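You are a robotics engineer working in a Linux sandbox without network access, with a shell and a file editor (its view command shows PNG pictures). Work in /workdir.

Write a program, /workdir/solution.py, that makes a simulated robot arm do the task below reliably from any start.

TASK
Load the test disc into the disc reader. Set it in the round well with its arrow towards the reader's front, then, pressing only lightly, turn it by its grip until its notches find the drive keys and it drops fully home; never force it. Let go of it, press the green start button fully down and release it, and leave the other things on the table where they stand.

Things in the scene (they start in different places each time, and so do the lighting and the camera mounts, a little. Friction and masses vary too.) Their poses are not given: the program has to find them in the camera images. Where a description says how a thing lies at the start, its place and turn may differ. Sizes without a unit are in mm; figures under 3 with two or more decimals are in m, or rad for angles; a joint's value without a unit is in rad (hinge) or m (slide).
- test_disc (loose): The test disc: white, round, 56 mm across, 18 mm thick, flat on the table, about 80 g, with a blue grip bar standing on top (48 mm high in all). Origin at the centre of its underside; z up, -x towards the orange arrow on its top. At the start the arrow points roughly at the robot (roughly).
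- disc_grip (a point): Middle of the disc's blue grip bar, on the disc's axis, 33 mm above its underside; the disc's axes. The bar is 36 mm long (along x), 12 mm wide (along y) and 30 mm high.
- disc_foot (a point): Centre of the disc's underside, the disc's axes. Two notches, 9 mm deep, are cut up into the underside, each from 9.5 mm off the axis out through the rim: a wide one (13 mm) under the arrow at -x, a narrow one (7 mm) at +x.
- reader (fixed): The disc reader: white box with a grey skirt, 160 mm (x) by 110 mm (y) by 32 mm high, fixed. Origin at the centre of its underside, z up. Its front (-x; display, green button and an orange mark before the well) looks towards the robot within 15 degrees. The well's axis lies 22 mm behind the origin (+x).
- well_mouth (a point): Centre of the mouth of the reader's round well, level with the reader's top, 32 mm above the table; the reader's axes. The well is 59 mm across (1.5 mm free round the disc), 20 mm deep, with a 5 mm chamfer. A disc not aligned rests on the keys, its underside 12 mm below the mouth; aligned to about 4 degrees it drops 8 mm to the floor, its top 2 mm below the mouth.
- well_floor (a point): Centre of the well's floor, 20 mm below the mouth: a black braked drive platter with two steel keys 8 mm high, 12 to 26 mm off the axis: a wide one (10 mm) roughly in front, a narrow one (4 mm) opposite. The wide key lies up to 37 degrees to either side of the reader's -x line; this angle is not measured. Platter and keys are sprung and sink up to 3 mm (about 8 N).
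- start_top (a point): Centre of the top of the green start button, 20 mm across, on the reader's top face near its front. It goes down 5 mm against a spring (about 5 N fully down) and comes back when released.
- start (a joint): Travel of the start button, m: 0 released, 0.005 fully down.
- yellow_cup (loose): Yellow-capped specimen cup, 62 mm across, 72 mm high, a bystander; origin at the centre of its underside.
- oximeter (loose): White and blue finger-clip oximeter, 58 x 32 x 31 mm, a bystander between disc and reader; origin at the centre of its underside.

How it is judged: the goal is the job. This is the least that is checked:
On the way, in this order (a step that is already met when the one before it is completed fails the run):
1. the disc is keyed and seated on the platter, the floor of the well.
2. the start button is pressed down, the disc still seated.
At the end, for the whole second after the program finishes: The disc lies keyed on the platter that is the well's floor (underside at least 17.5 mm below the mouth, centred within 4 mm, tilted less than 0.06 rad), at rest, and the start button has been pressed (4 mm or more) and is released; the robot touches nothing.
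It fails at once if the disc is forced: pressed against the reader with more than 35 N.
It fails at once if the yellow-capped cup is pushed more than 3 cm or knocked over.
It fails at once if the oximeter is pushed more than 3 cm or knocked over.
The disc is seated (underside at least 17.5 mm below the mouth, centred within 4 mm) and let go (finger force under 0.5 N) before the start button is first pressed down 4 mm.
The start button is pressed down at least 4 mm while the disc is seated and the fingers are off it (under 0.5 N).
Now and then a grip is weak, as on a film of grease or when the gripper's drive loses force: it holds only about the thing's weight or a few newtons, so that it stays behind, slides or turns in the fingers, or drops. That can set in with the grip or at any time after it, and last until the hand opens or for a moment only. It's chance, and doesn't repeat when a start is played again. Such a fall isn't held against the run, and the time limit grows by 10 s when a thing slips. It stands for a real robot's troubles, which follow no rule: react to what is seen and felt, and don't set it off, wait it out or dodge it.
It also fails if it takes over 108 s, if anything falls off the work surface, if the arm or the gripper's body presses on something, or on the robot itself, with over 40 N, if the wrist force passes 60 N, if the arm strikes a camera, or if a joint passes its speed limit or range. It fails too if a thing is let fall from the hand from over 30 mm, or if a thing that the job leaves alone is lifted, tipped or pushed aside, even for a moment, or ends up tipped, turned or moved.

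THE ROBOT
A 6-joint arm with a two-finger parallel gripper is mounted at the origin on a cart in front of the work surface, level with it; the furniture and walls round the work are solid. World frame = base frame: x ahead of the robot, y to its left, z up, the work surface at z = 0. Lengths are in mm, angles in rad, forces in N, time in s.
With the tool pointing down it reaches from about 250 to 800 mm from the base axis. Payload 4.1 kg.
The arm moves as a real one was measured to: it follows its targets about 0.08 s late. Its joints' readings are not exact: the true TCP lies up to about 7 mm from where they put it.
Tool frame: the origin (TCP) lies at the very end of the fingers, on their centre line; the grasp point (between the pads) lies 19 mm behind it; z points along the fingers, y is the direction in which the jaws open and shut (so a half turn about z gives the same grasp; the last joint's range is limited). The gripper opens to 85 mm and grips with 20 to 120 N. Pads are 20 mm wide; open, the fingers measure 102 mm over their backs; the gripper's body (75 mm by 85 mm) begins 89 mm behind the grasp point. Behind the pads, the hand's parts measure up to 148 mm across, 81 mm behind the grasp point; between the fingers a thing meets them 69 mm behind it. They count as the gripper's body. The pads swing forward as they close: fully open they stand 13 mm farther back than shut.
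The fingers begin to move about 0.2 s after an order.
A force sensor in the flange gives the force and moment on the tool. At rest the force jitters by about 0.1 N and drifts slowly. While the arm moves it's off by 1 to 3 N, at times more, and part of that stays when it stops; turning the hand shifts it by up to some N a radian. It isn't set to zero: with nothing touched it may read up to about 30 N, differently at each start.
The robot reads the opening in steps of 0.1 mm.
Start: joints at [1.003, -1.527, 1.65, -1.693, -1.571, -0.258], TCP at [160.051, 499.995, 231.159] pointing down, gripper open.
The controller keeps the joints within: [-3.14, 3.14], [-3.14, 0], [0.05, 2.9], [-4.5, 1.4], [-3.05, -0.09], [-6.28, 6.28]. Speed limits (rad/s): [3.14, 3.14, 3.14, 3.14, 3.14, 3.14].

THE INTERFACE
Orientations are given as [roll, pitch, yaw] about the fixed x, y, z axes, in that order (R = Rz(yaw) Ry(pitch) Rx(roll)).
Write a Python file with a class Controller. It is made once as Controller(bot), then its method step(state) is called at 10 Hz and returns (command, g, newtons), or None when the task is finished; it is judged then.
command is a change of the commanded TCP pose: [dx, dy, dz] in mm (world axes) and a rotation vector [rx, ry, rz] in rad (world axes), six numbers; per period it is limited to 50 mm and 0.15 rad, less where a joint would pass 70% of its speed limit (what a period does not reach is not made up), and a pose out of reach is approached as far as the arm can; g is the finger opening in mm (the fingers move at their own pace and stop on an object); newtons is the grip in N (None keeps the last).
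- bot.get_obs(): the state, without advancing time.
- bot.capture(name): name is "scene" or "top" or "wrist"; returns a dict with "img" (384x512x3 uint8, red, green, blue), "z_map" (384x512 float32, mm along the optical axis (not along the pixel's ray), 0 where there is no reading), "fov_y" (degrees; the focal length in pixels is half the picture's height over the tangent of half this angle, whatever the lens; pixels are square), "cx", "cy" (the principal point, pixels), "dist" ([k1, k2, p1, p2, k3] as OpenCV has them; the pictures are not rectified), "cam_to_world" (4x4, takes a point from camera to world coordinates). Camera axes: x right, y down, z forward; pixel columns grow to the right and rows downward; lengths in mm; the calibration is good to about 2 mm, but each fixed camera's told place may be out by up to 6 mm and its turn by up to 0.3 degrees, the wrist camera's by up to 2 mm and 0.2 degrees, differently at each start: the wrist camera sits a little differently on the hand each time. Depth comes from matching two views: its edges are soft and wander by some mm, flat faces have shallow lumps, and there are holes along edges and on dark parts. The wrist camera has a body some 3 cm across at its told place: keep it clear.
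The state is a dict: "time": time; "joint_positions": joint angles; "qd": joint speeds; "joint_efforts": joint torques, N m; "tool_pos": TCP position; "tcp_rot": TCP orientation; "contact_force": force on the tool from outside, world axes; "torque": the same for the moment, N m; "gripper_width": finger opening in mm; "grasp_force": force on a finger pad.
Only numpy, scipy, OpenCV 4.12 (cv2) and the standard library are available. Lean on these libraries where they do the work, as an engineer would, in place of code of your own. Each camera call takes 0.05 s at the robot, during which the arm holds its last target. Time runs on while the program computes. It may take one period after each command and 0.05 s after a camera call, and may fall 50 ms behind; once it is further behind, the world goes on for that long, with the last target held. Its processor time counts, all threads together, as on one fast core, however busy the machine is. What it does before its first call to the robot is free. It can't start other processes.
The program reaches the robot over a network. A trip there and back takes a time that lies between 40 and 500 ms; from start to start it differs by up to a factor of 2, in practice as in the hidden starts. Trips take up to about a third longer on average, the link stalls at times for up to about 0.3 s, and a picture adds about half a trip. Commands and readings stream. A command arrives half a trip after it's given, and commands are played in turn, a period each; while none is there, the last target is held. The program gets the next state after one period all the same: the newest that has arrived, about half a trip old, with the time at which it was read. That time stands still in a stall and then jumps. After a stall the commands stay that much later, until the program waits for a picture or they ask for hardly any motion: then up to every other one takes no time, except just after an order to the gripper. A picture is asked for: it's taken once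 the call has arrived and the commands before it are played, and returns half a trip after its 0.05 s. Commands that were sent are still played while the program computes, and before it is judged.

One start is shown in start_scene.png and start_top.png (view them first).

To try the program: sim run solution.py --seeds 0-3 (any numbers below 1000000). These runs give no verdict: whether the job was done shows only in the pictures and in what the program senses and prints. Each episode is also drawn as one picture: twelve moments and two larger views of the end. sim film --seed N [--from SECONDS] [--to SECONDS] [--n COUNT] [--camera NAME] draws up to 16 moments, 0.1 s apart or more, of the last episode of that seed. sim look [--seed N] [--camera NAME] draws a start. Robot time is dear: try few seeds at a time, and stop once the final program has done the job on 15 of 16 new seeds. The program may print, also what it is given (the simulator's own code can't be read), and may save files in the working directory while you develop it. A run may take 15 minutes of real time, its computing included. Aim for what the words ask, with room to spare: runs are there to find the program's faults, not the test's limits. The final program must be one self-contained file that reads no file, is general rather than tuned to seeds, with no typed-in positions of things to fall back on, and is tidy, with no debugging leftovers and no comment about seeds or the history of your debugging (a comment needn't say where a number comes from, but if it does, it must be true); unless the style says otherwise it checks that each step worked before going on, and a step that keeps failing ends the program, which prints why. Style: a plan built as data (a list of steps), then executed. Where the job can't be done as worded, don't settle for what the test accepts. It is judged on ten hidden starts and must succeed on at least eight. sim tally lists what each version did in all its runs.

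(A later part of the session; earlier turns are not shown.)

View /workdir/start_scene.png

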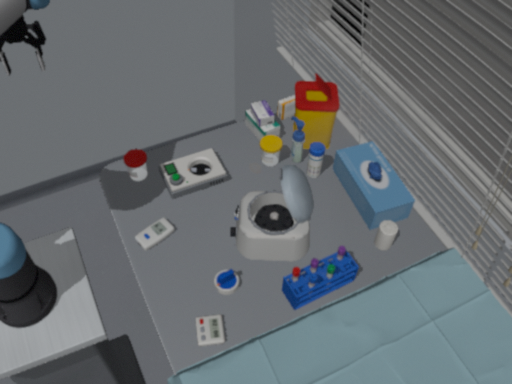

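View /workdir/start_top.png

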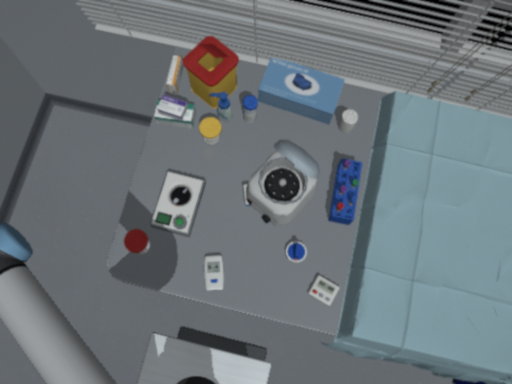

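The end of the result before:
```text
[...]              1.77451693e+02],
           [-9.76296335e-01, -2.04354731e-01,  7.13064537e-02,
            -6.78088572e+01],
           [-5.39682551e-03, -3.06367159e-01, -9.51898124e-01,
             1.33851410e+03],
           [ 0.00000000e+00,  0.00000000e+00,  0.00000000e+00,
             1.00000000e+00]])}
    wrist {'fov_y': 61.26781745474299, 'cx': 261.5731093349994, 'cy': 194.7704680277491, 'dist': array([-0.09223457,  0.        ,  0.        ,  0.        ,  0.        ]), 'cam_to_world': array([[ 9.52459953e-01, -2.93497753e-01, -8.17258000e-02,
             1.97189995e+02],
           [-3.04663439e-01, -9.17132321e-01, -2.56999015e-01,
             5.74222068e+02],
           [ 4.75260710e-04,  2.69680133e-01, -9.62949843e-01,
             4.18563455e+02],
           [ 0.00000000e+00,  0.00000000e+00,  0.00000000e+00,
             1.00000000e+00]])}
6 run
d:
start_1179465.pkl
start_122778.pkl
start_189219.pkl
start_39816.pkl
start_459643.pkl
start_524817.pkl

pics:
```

```bash
cd /workdir; i=0; for f in 524817 122778 39816 459643 1179465 189219; do mv d/start_$f.pkl d/s$i.pkl; i=$((i+1)); done
cat > geo.py <<'E'
import numpy as np, cv2
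def K(c):
    f=192/np.tan(np.radians(c['fov_y'])/2)
    return np.array([[f,0,c['cx']],[0,f,c['cy']],[0,0,1]])
def cloud(c):
    u,v=np.meshgrid(np.arange(512.),np.arange(384.))
    n=cv2.undistortPoints(np.stack([u,v],-1).reshape(-1,1,2),K(c),c['dist']).reshape(384,512,2)
    z=c['z_map'];P=np.dstack([n*z[...,None],z]);T=c['cam_to_world']
    W=P@T[:3,:3].T+T[:3,3];W[z==0]=np.nan
    return W
def proj(c,P):
    T=np.linalg.inv(c['cam_to_world']);P=np.asarray(P,float)
    Q=P.reshape(-1,3)@T[:3,:3].T+T[:3,3]
    n=Q[:,:2]/Q[:,2:];r=(n**2).sum(1,keepdims=True);n=n*(1+c['dist'][0]*r)
    k=K(c);return (n*k[0,0]+k[:2,2]).reshape(P.shape[:-1]+(2,))
def ortho(c,x0,y0,half,z,res):
    a=np.arange(-half,half,res)
    X,Y=np.meshgrid(x0-a,y0-a,indexing='ij')
    uv=proj(c,np.dstack([X,Y,0*X+z])).astype('f4')
    return cv2.remap(c['img'],uv[...,0],uv[...,1],cv2.INTER_CUBIC),cv2.remap(cloud(c)[...,2].astype('f4'),uv[...,0],uv[...,1],cv2.INTER_NEAREST)
def col(h,lo,hi):
    o=cv2.applyColorMap(np.clip(np.nan_to_num((h-lo)/(hi-lo))*255,0,255).astype('u1'),cv2.COLORMAP_TURBO);o[np.isnan(h)]=0;return o
E
python - <<'E'
from geo import *
import pickle
R=[];H=[]
for i in range(6):
    d=pickle.load(open(f'd/s{i}.pkl','rb'))
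    a,h=ortho(d['top'],550,0,350,25,1.1);R.append(a[...,::-1]);H.append(col(h,-10,150))
g=lambda R:np.vstack([np.hstack(R[:3]),np.hstack(R[3:])])
cv2.imwrite('a.png',g(R));cv2.imwrite('b.png',g(H))
cv2.imwrite('c.png',d['wrist']['img'][...,::-1])
E
```

View /workdir/a.png

View /workdir/b.png

View /workdir/c.png

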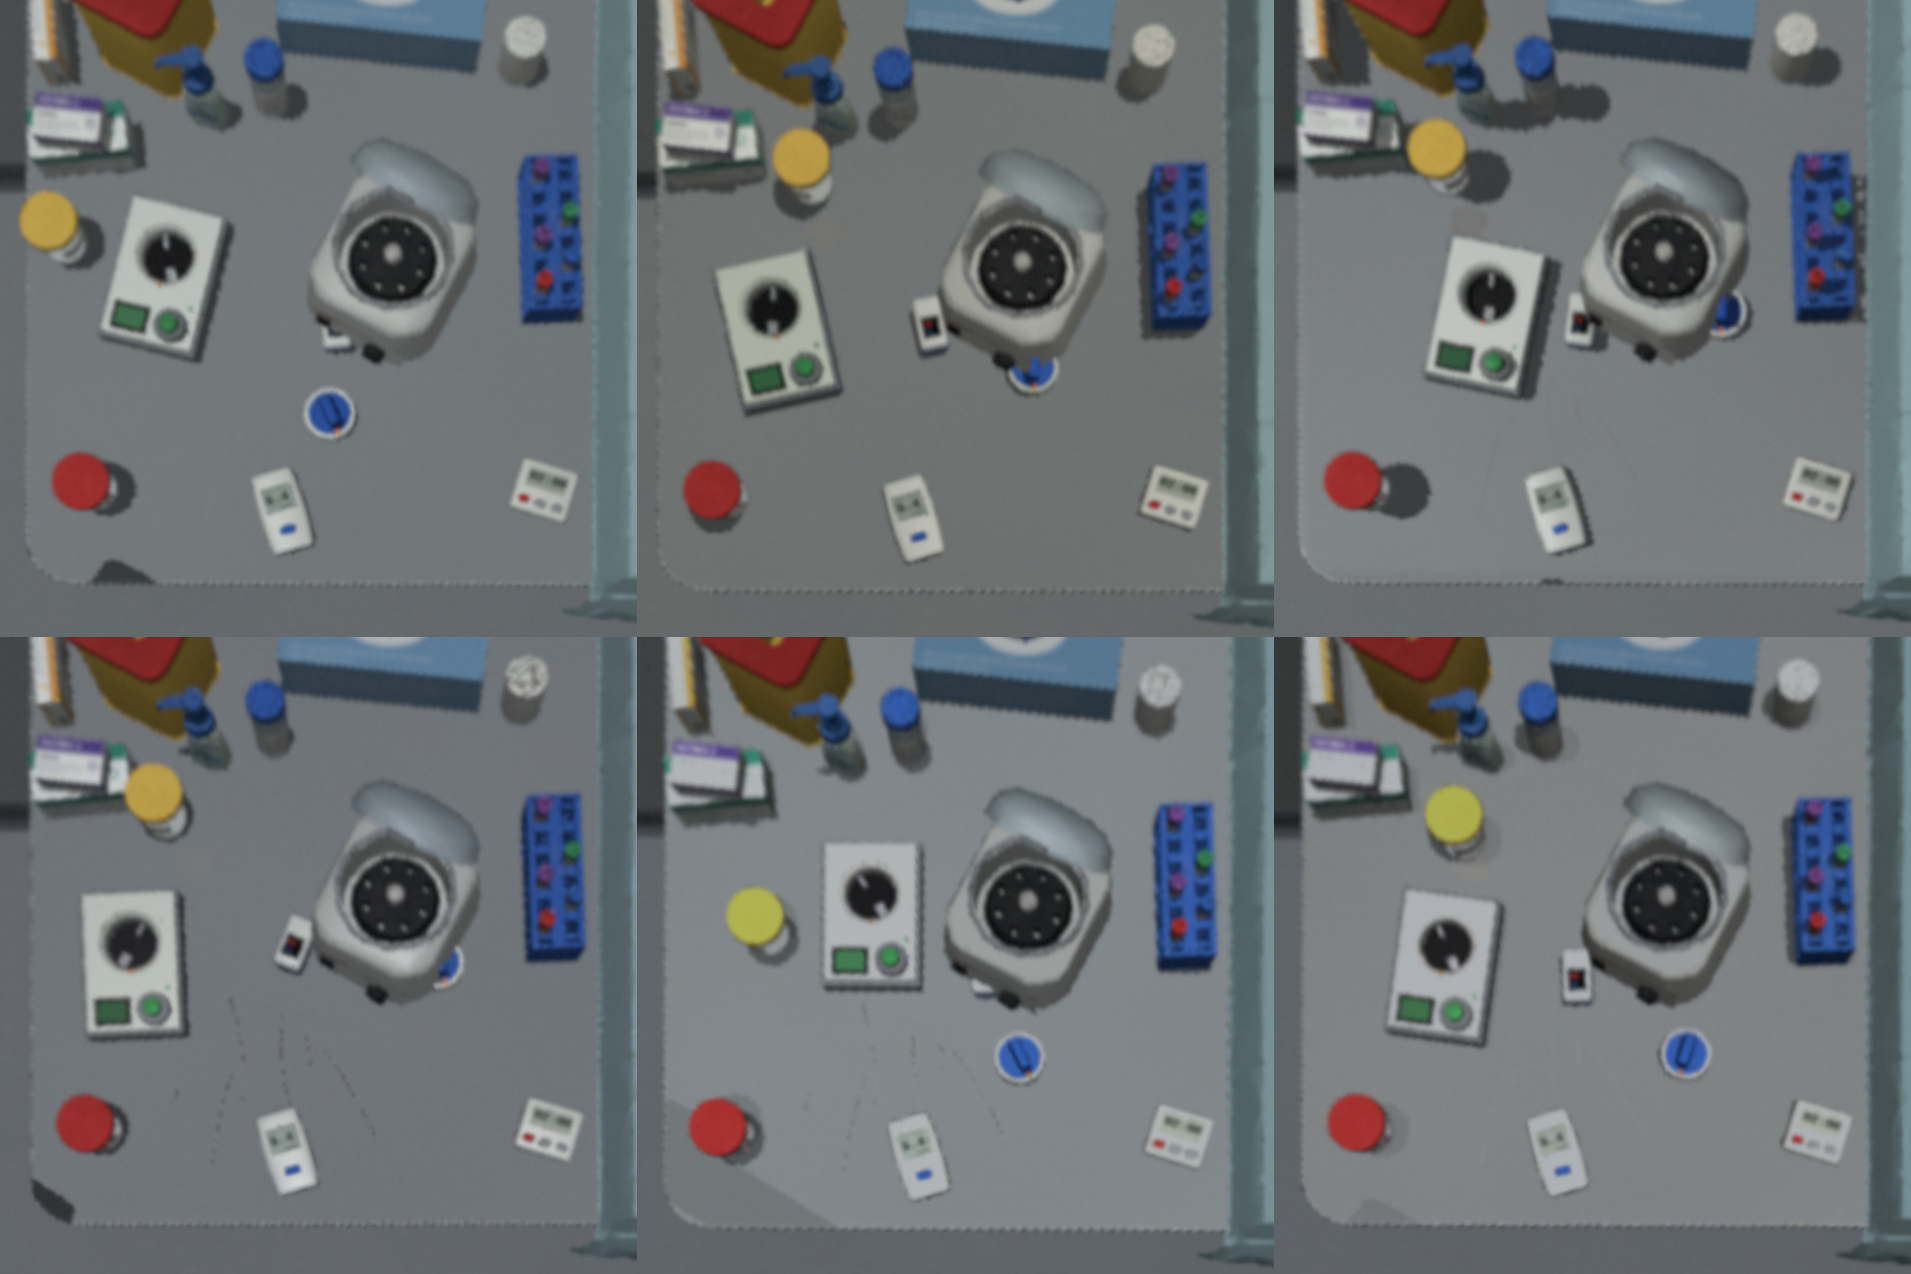

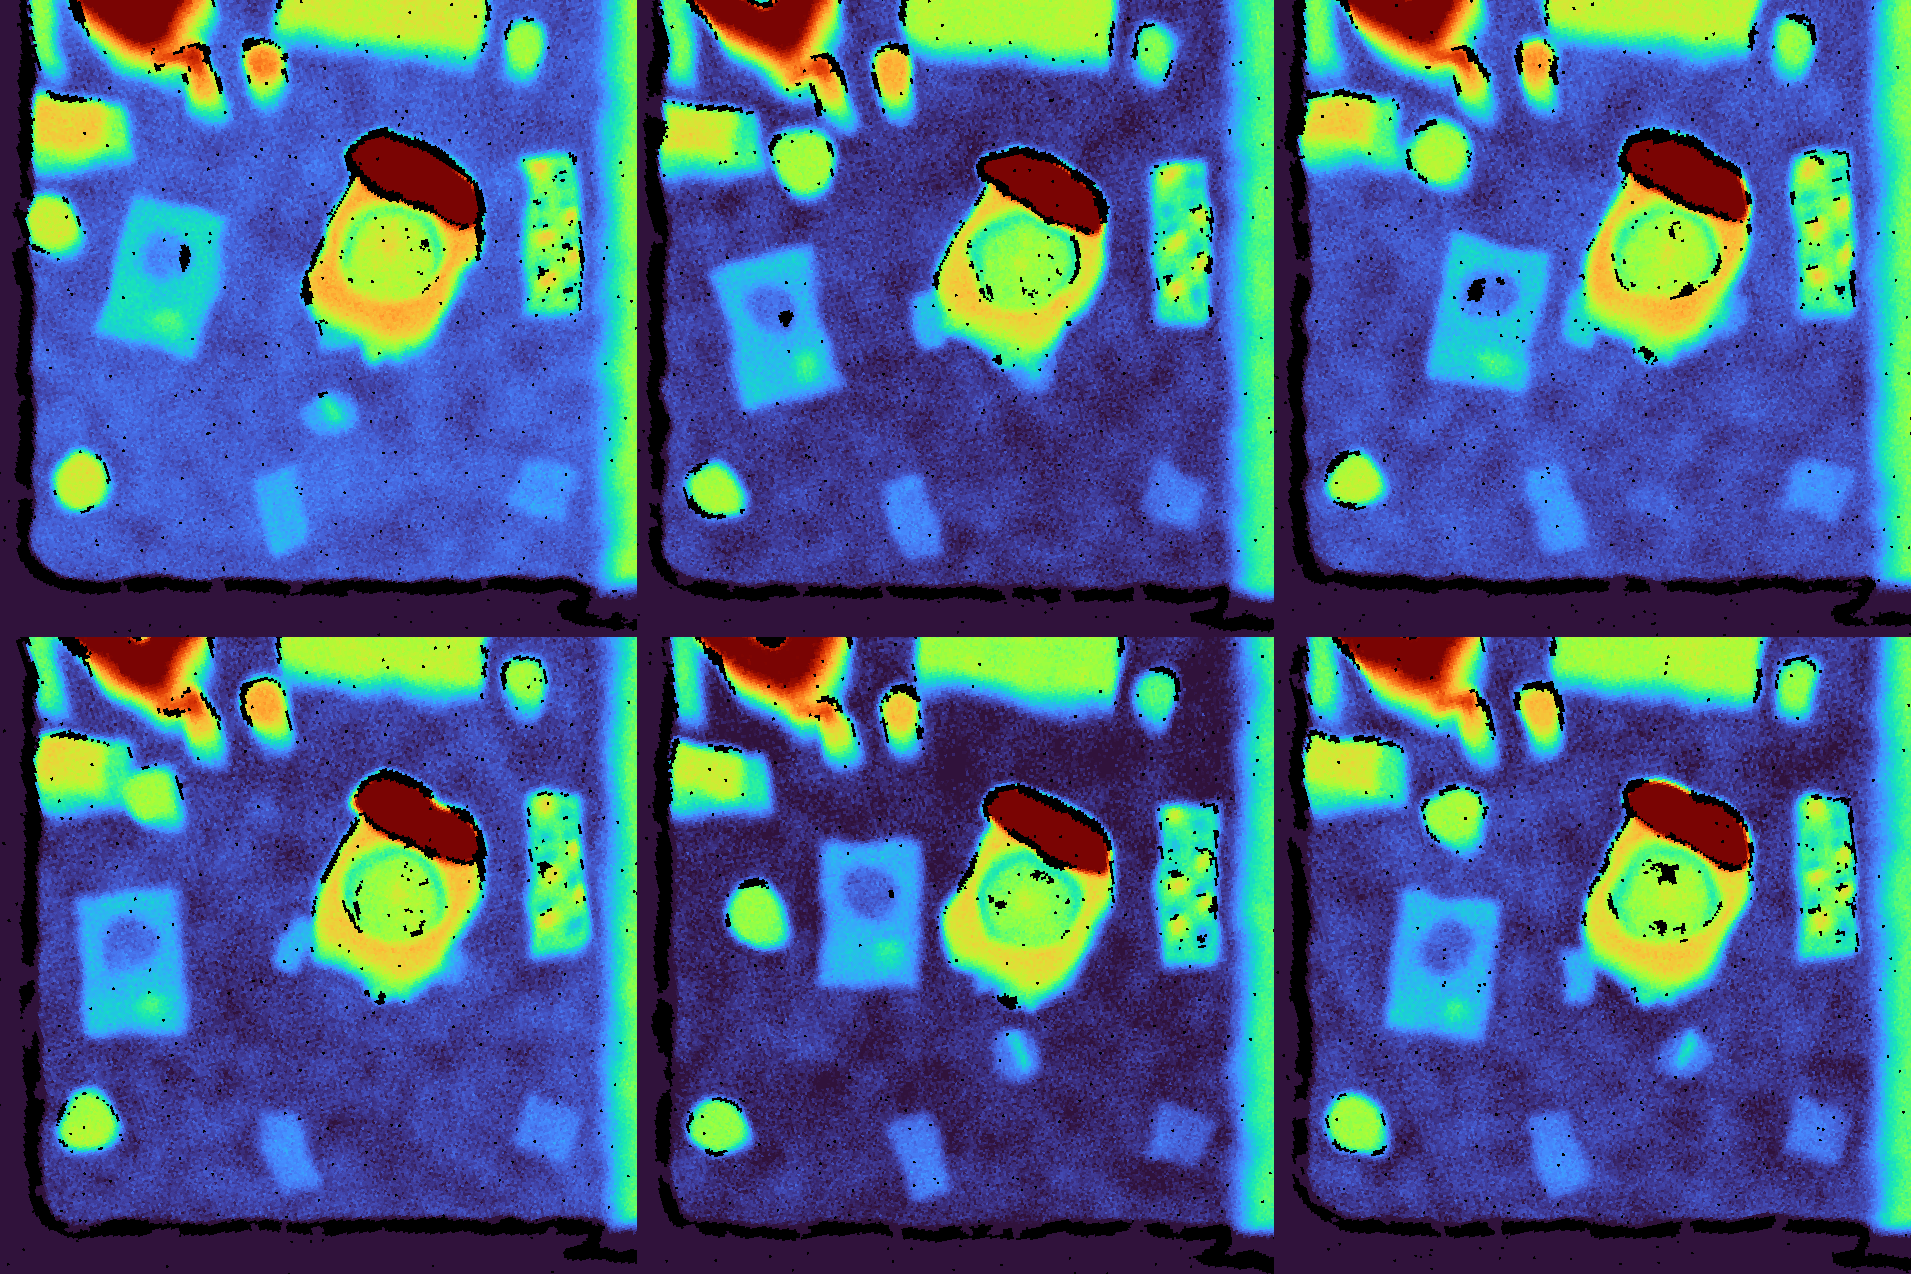

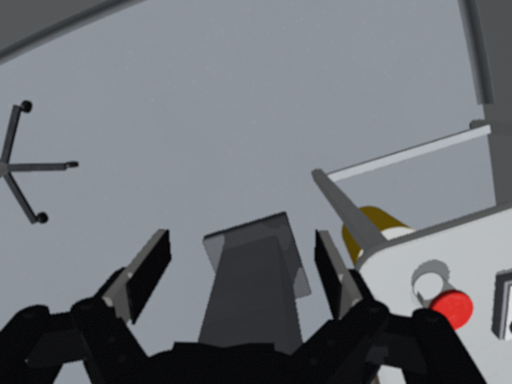

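```bash
cd /workdir; python - <<'E'
from geo import *
import pickle
R=[];H=[]
for i in range(6):
    d=pickle.load(open(f'd/s{i}.pkl','rb'))
    R.append(cv2.resize(d['scene']['img'][140:320,150:360,::-1],None,fx=3,fy=3,interpolation=cv2.INTER_CUBIC))
g=lambda R:np.vstack([np.hstack(R[:3]),np.hstack(R[3:])])
cv2.imwrite('a.png',g(R))
E
sim look --seed 3; sim look --seed 3 --camera foo; ls pics
```

View /workdir/a.png

```text
picture: /workdir/pics/look_1.png
look_1.png
refused: cameras: scene, top, wrist
```

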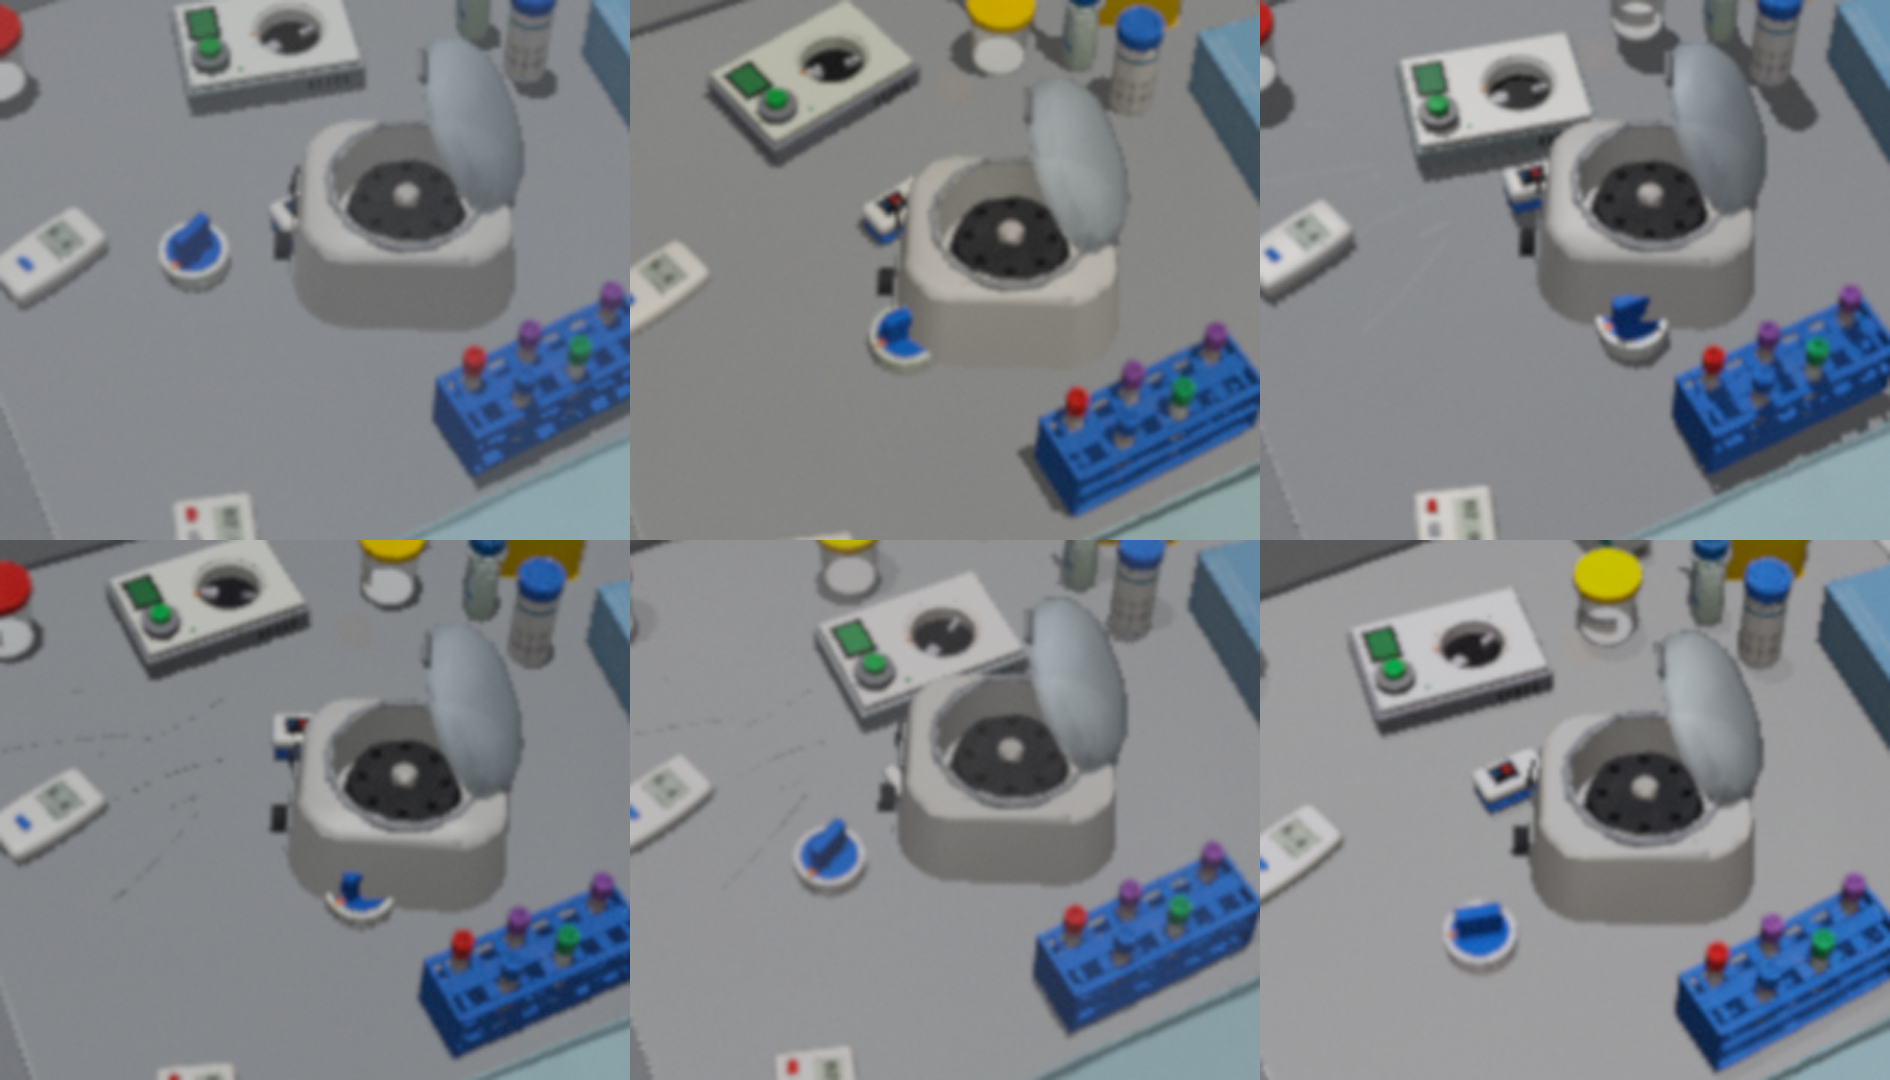

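```bash
cd /workdir; mkdir -p lk; time (for s in $(seq 6 53); do p=$(sim look --seed $s --camera scene | awk '{print $2}'); mv $p lk/scene_$s.png; done); python - <<'E'
import cv2,numpy as np
print(cv2.imread('lk/scene_6.png').shape)
E
```

```text
(384, 512, 3)

real	2m4.182s
user	0m1.650s
sys	0m0.373s
```

```bash
cd /workdir; python - <<'E'
import cv2,numpy as np
R=[]
for s in range(6,54):
    a=cv2.resize(cv2.imread(f'lk/scene_{s}.png')[170:320,180:330],None,fx=1.6,fy=1.6,interpolation=cv2.INTER_CUBIC)
    cv2.putText(a,str(s),(3,230),0,.7,(0,255,255),2);R.append(a)
cv2.imwrite('a.png',np.vstack([np.hstack(R[i:i+8]) for i in range(0,48,8)]))
E
```

View /workdir/a.png

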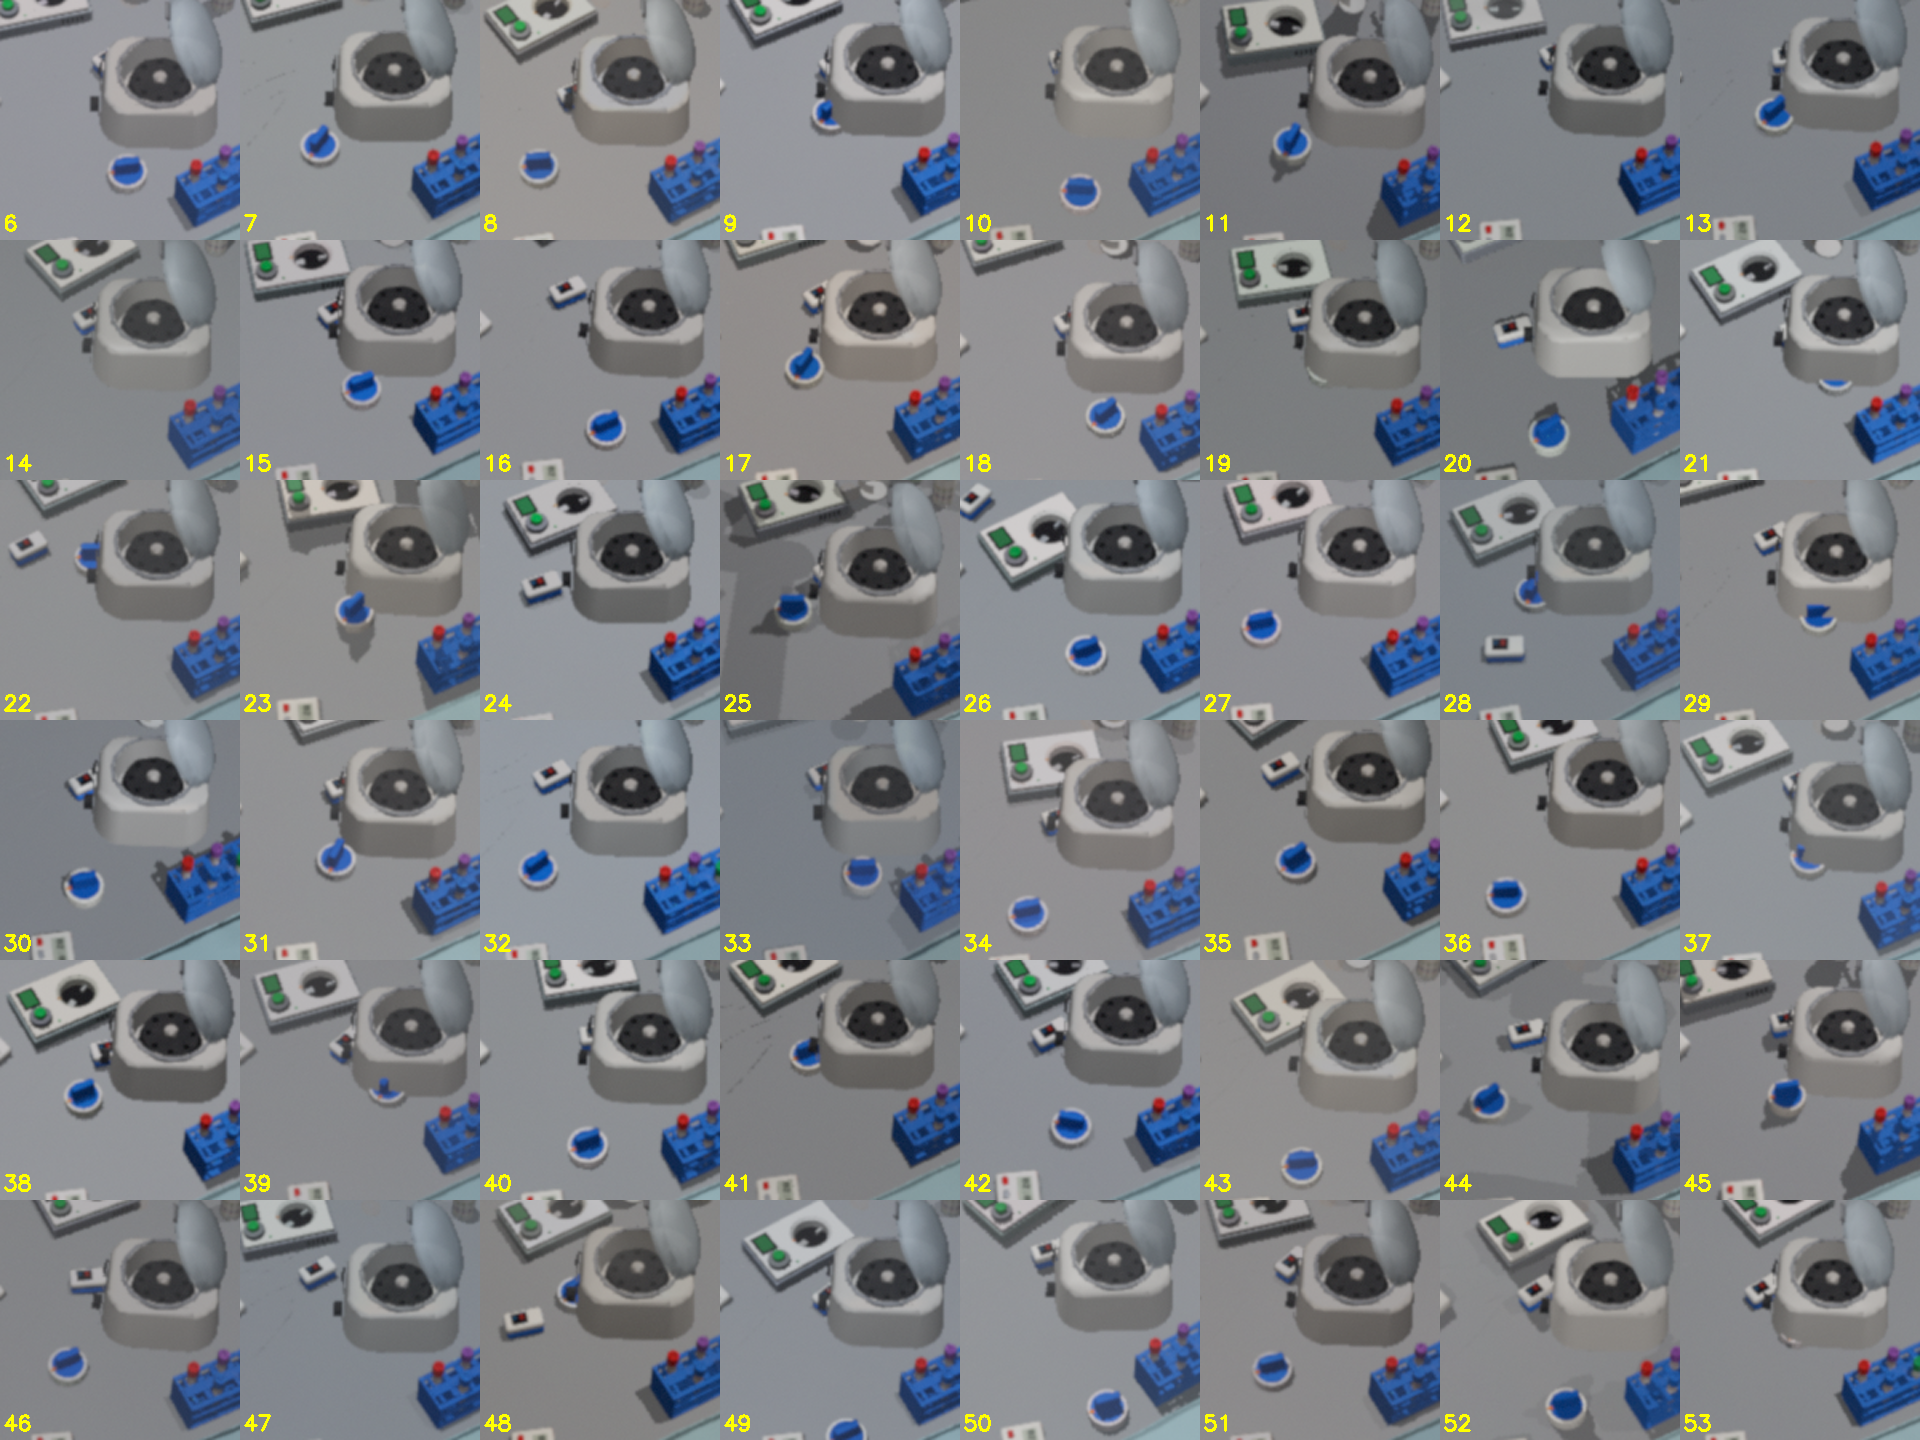

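```bash
cd /workdir; for s in 12 14 19 21 22 24 26 28 34 48 53 43; do p=$(sim look --seed $s --camera top | awk '{print $2}'); mv $p lk/top_$s.png; done; python - <<'E'
import cv2,numpy as np
R=[]
for s in (12,14,19,21,22,24,26,28,34,48,53,43):
    a=cv2.resize(cv2.imread(f'lk/top_{s}.png')[90:330,120:360],None,fx=2,fy=2,interpolation=cv2.INTER_CUBIC)
    cv2.putText(a,str(s),(3,470),0,.7,(0,255,255),2);R.append(a)
cv2.imwrite('a.png',np.vstack([np.hstack(R[i:i+4]) for i in range(0,12,4)]))
E
```

View /workdir/a.png

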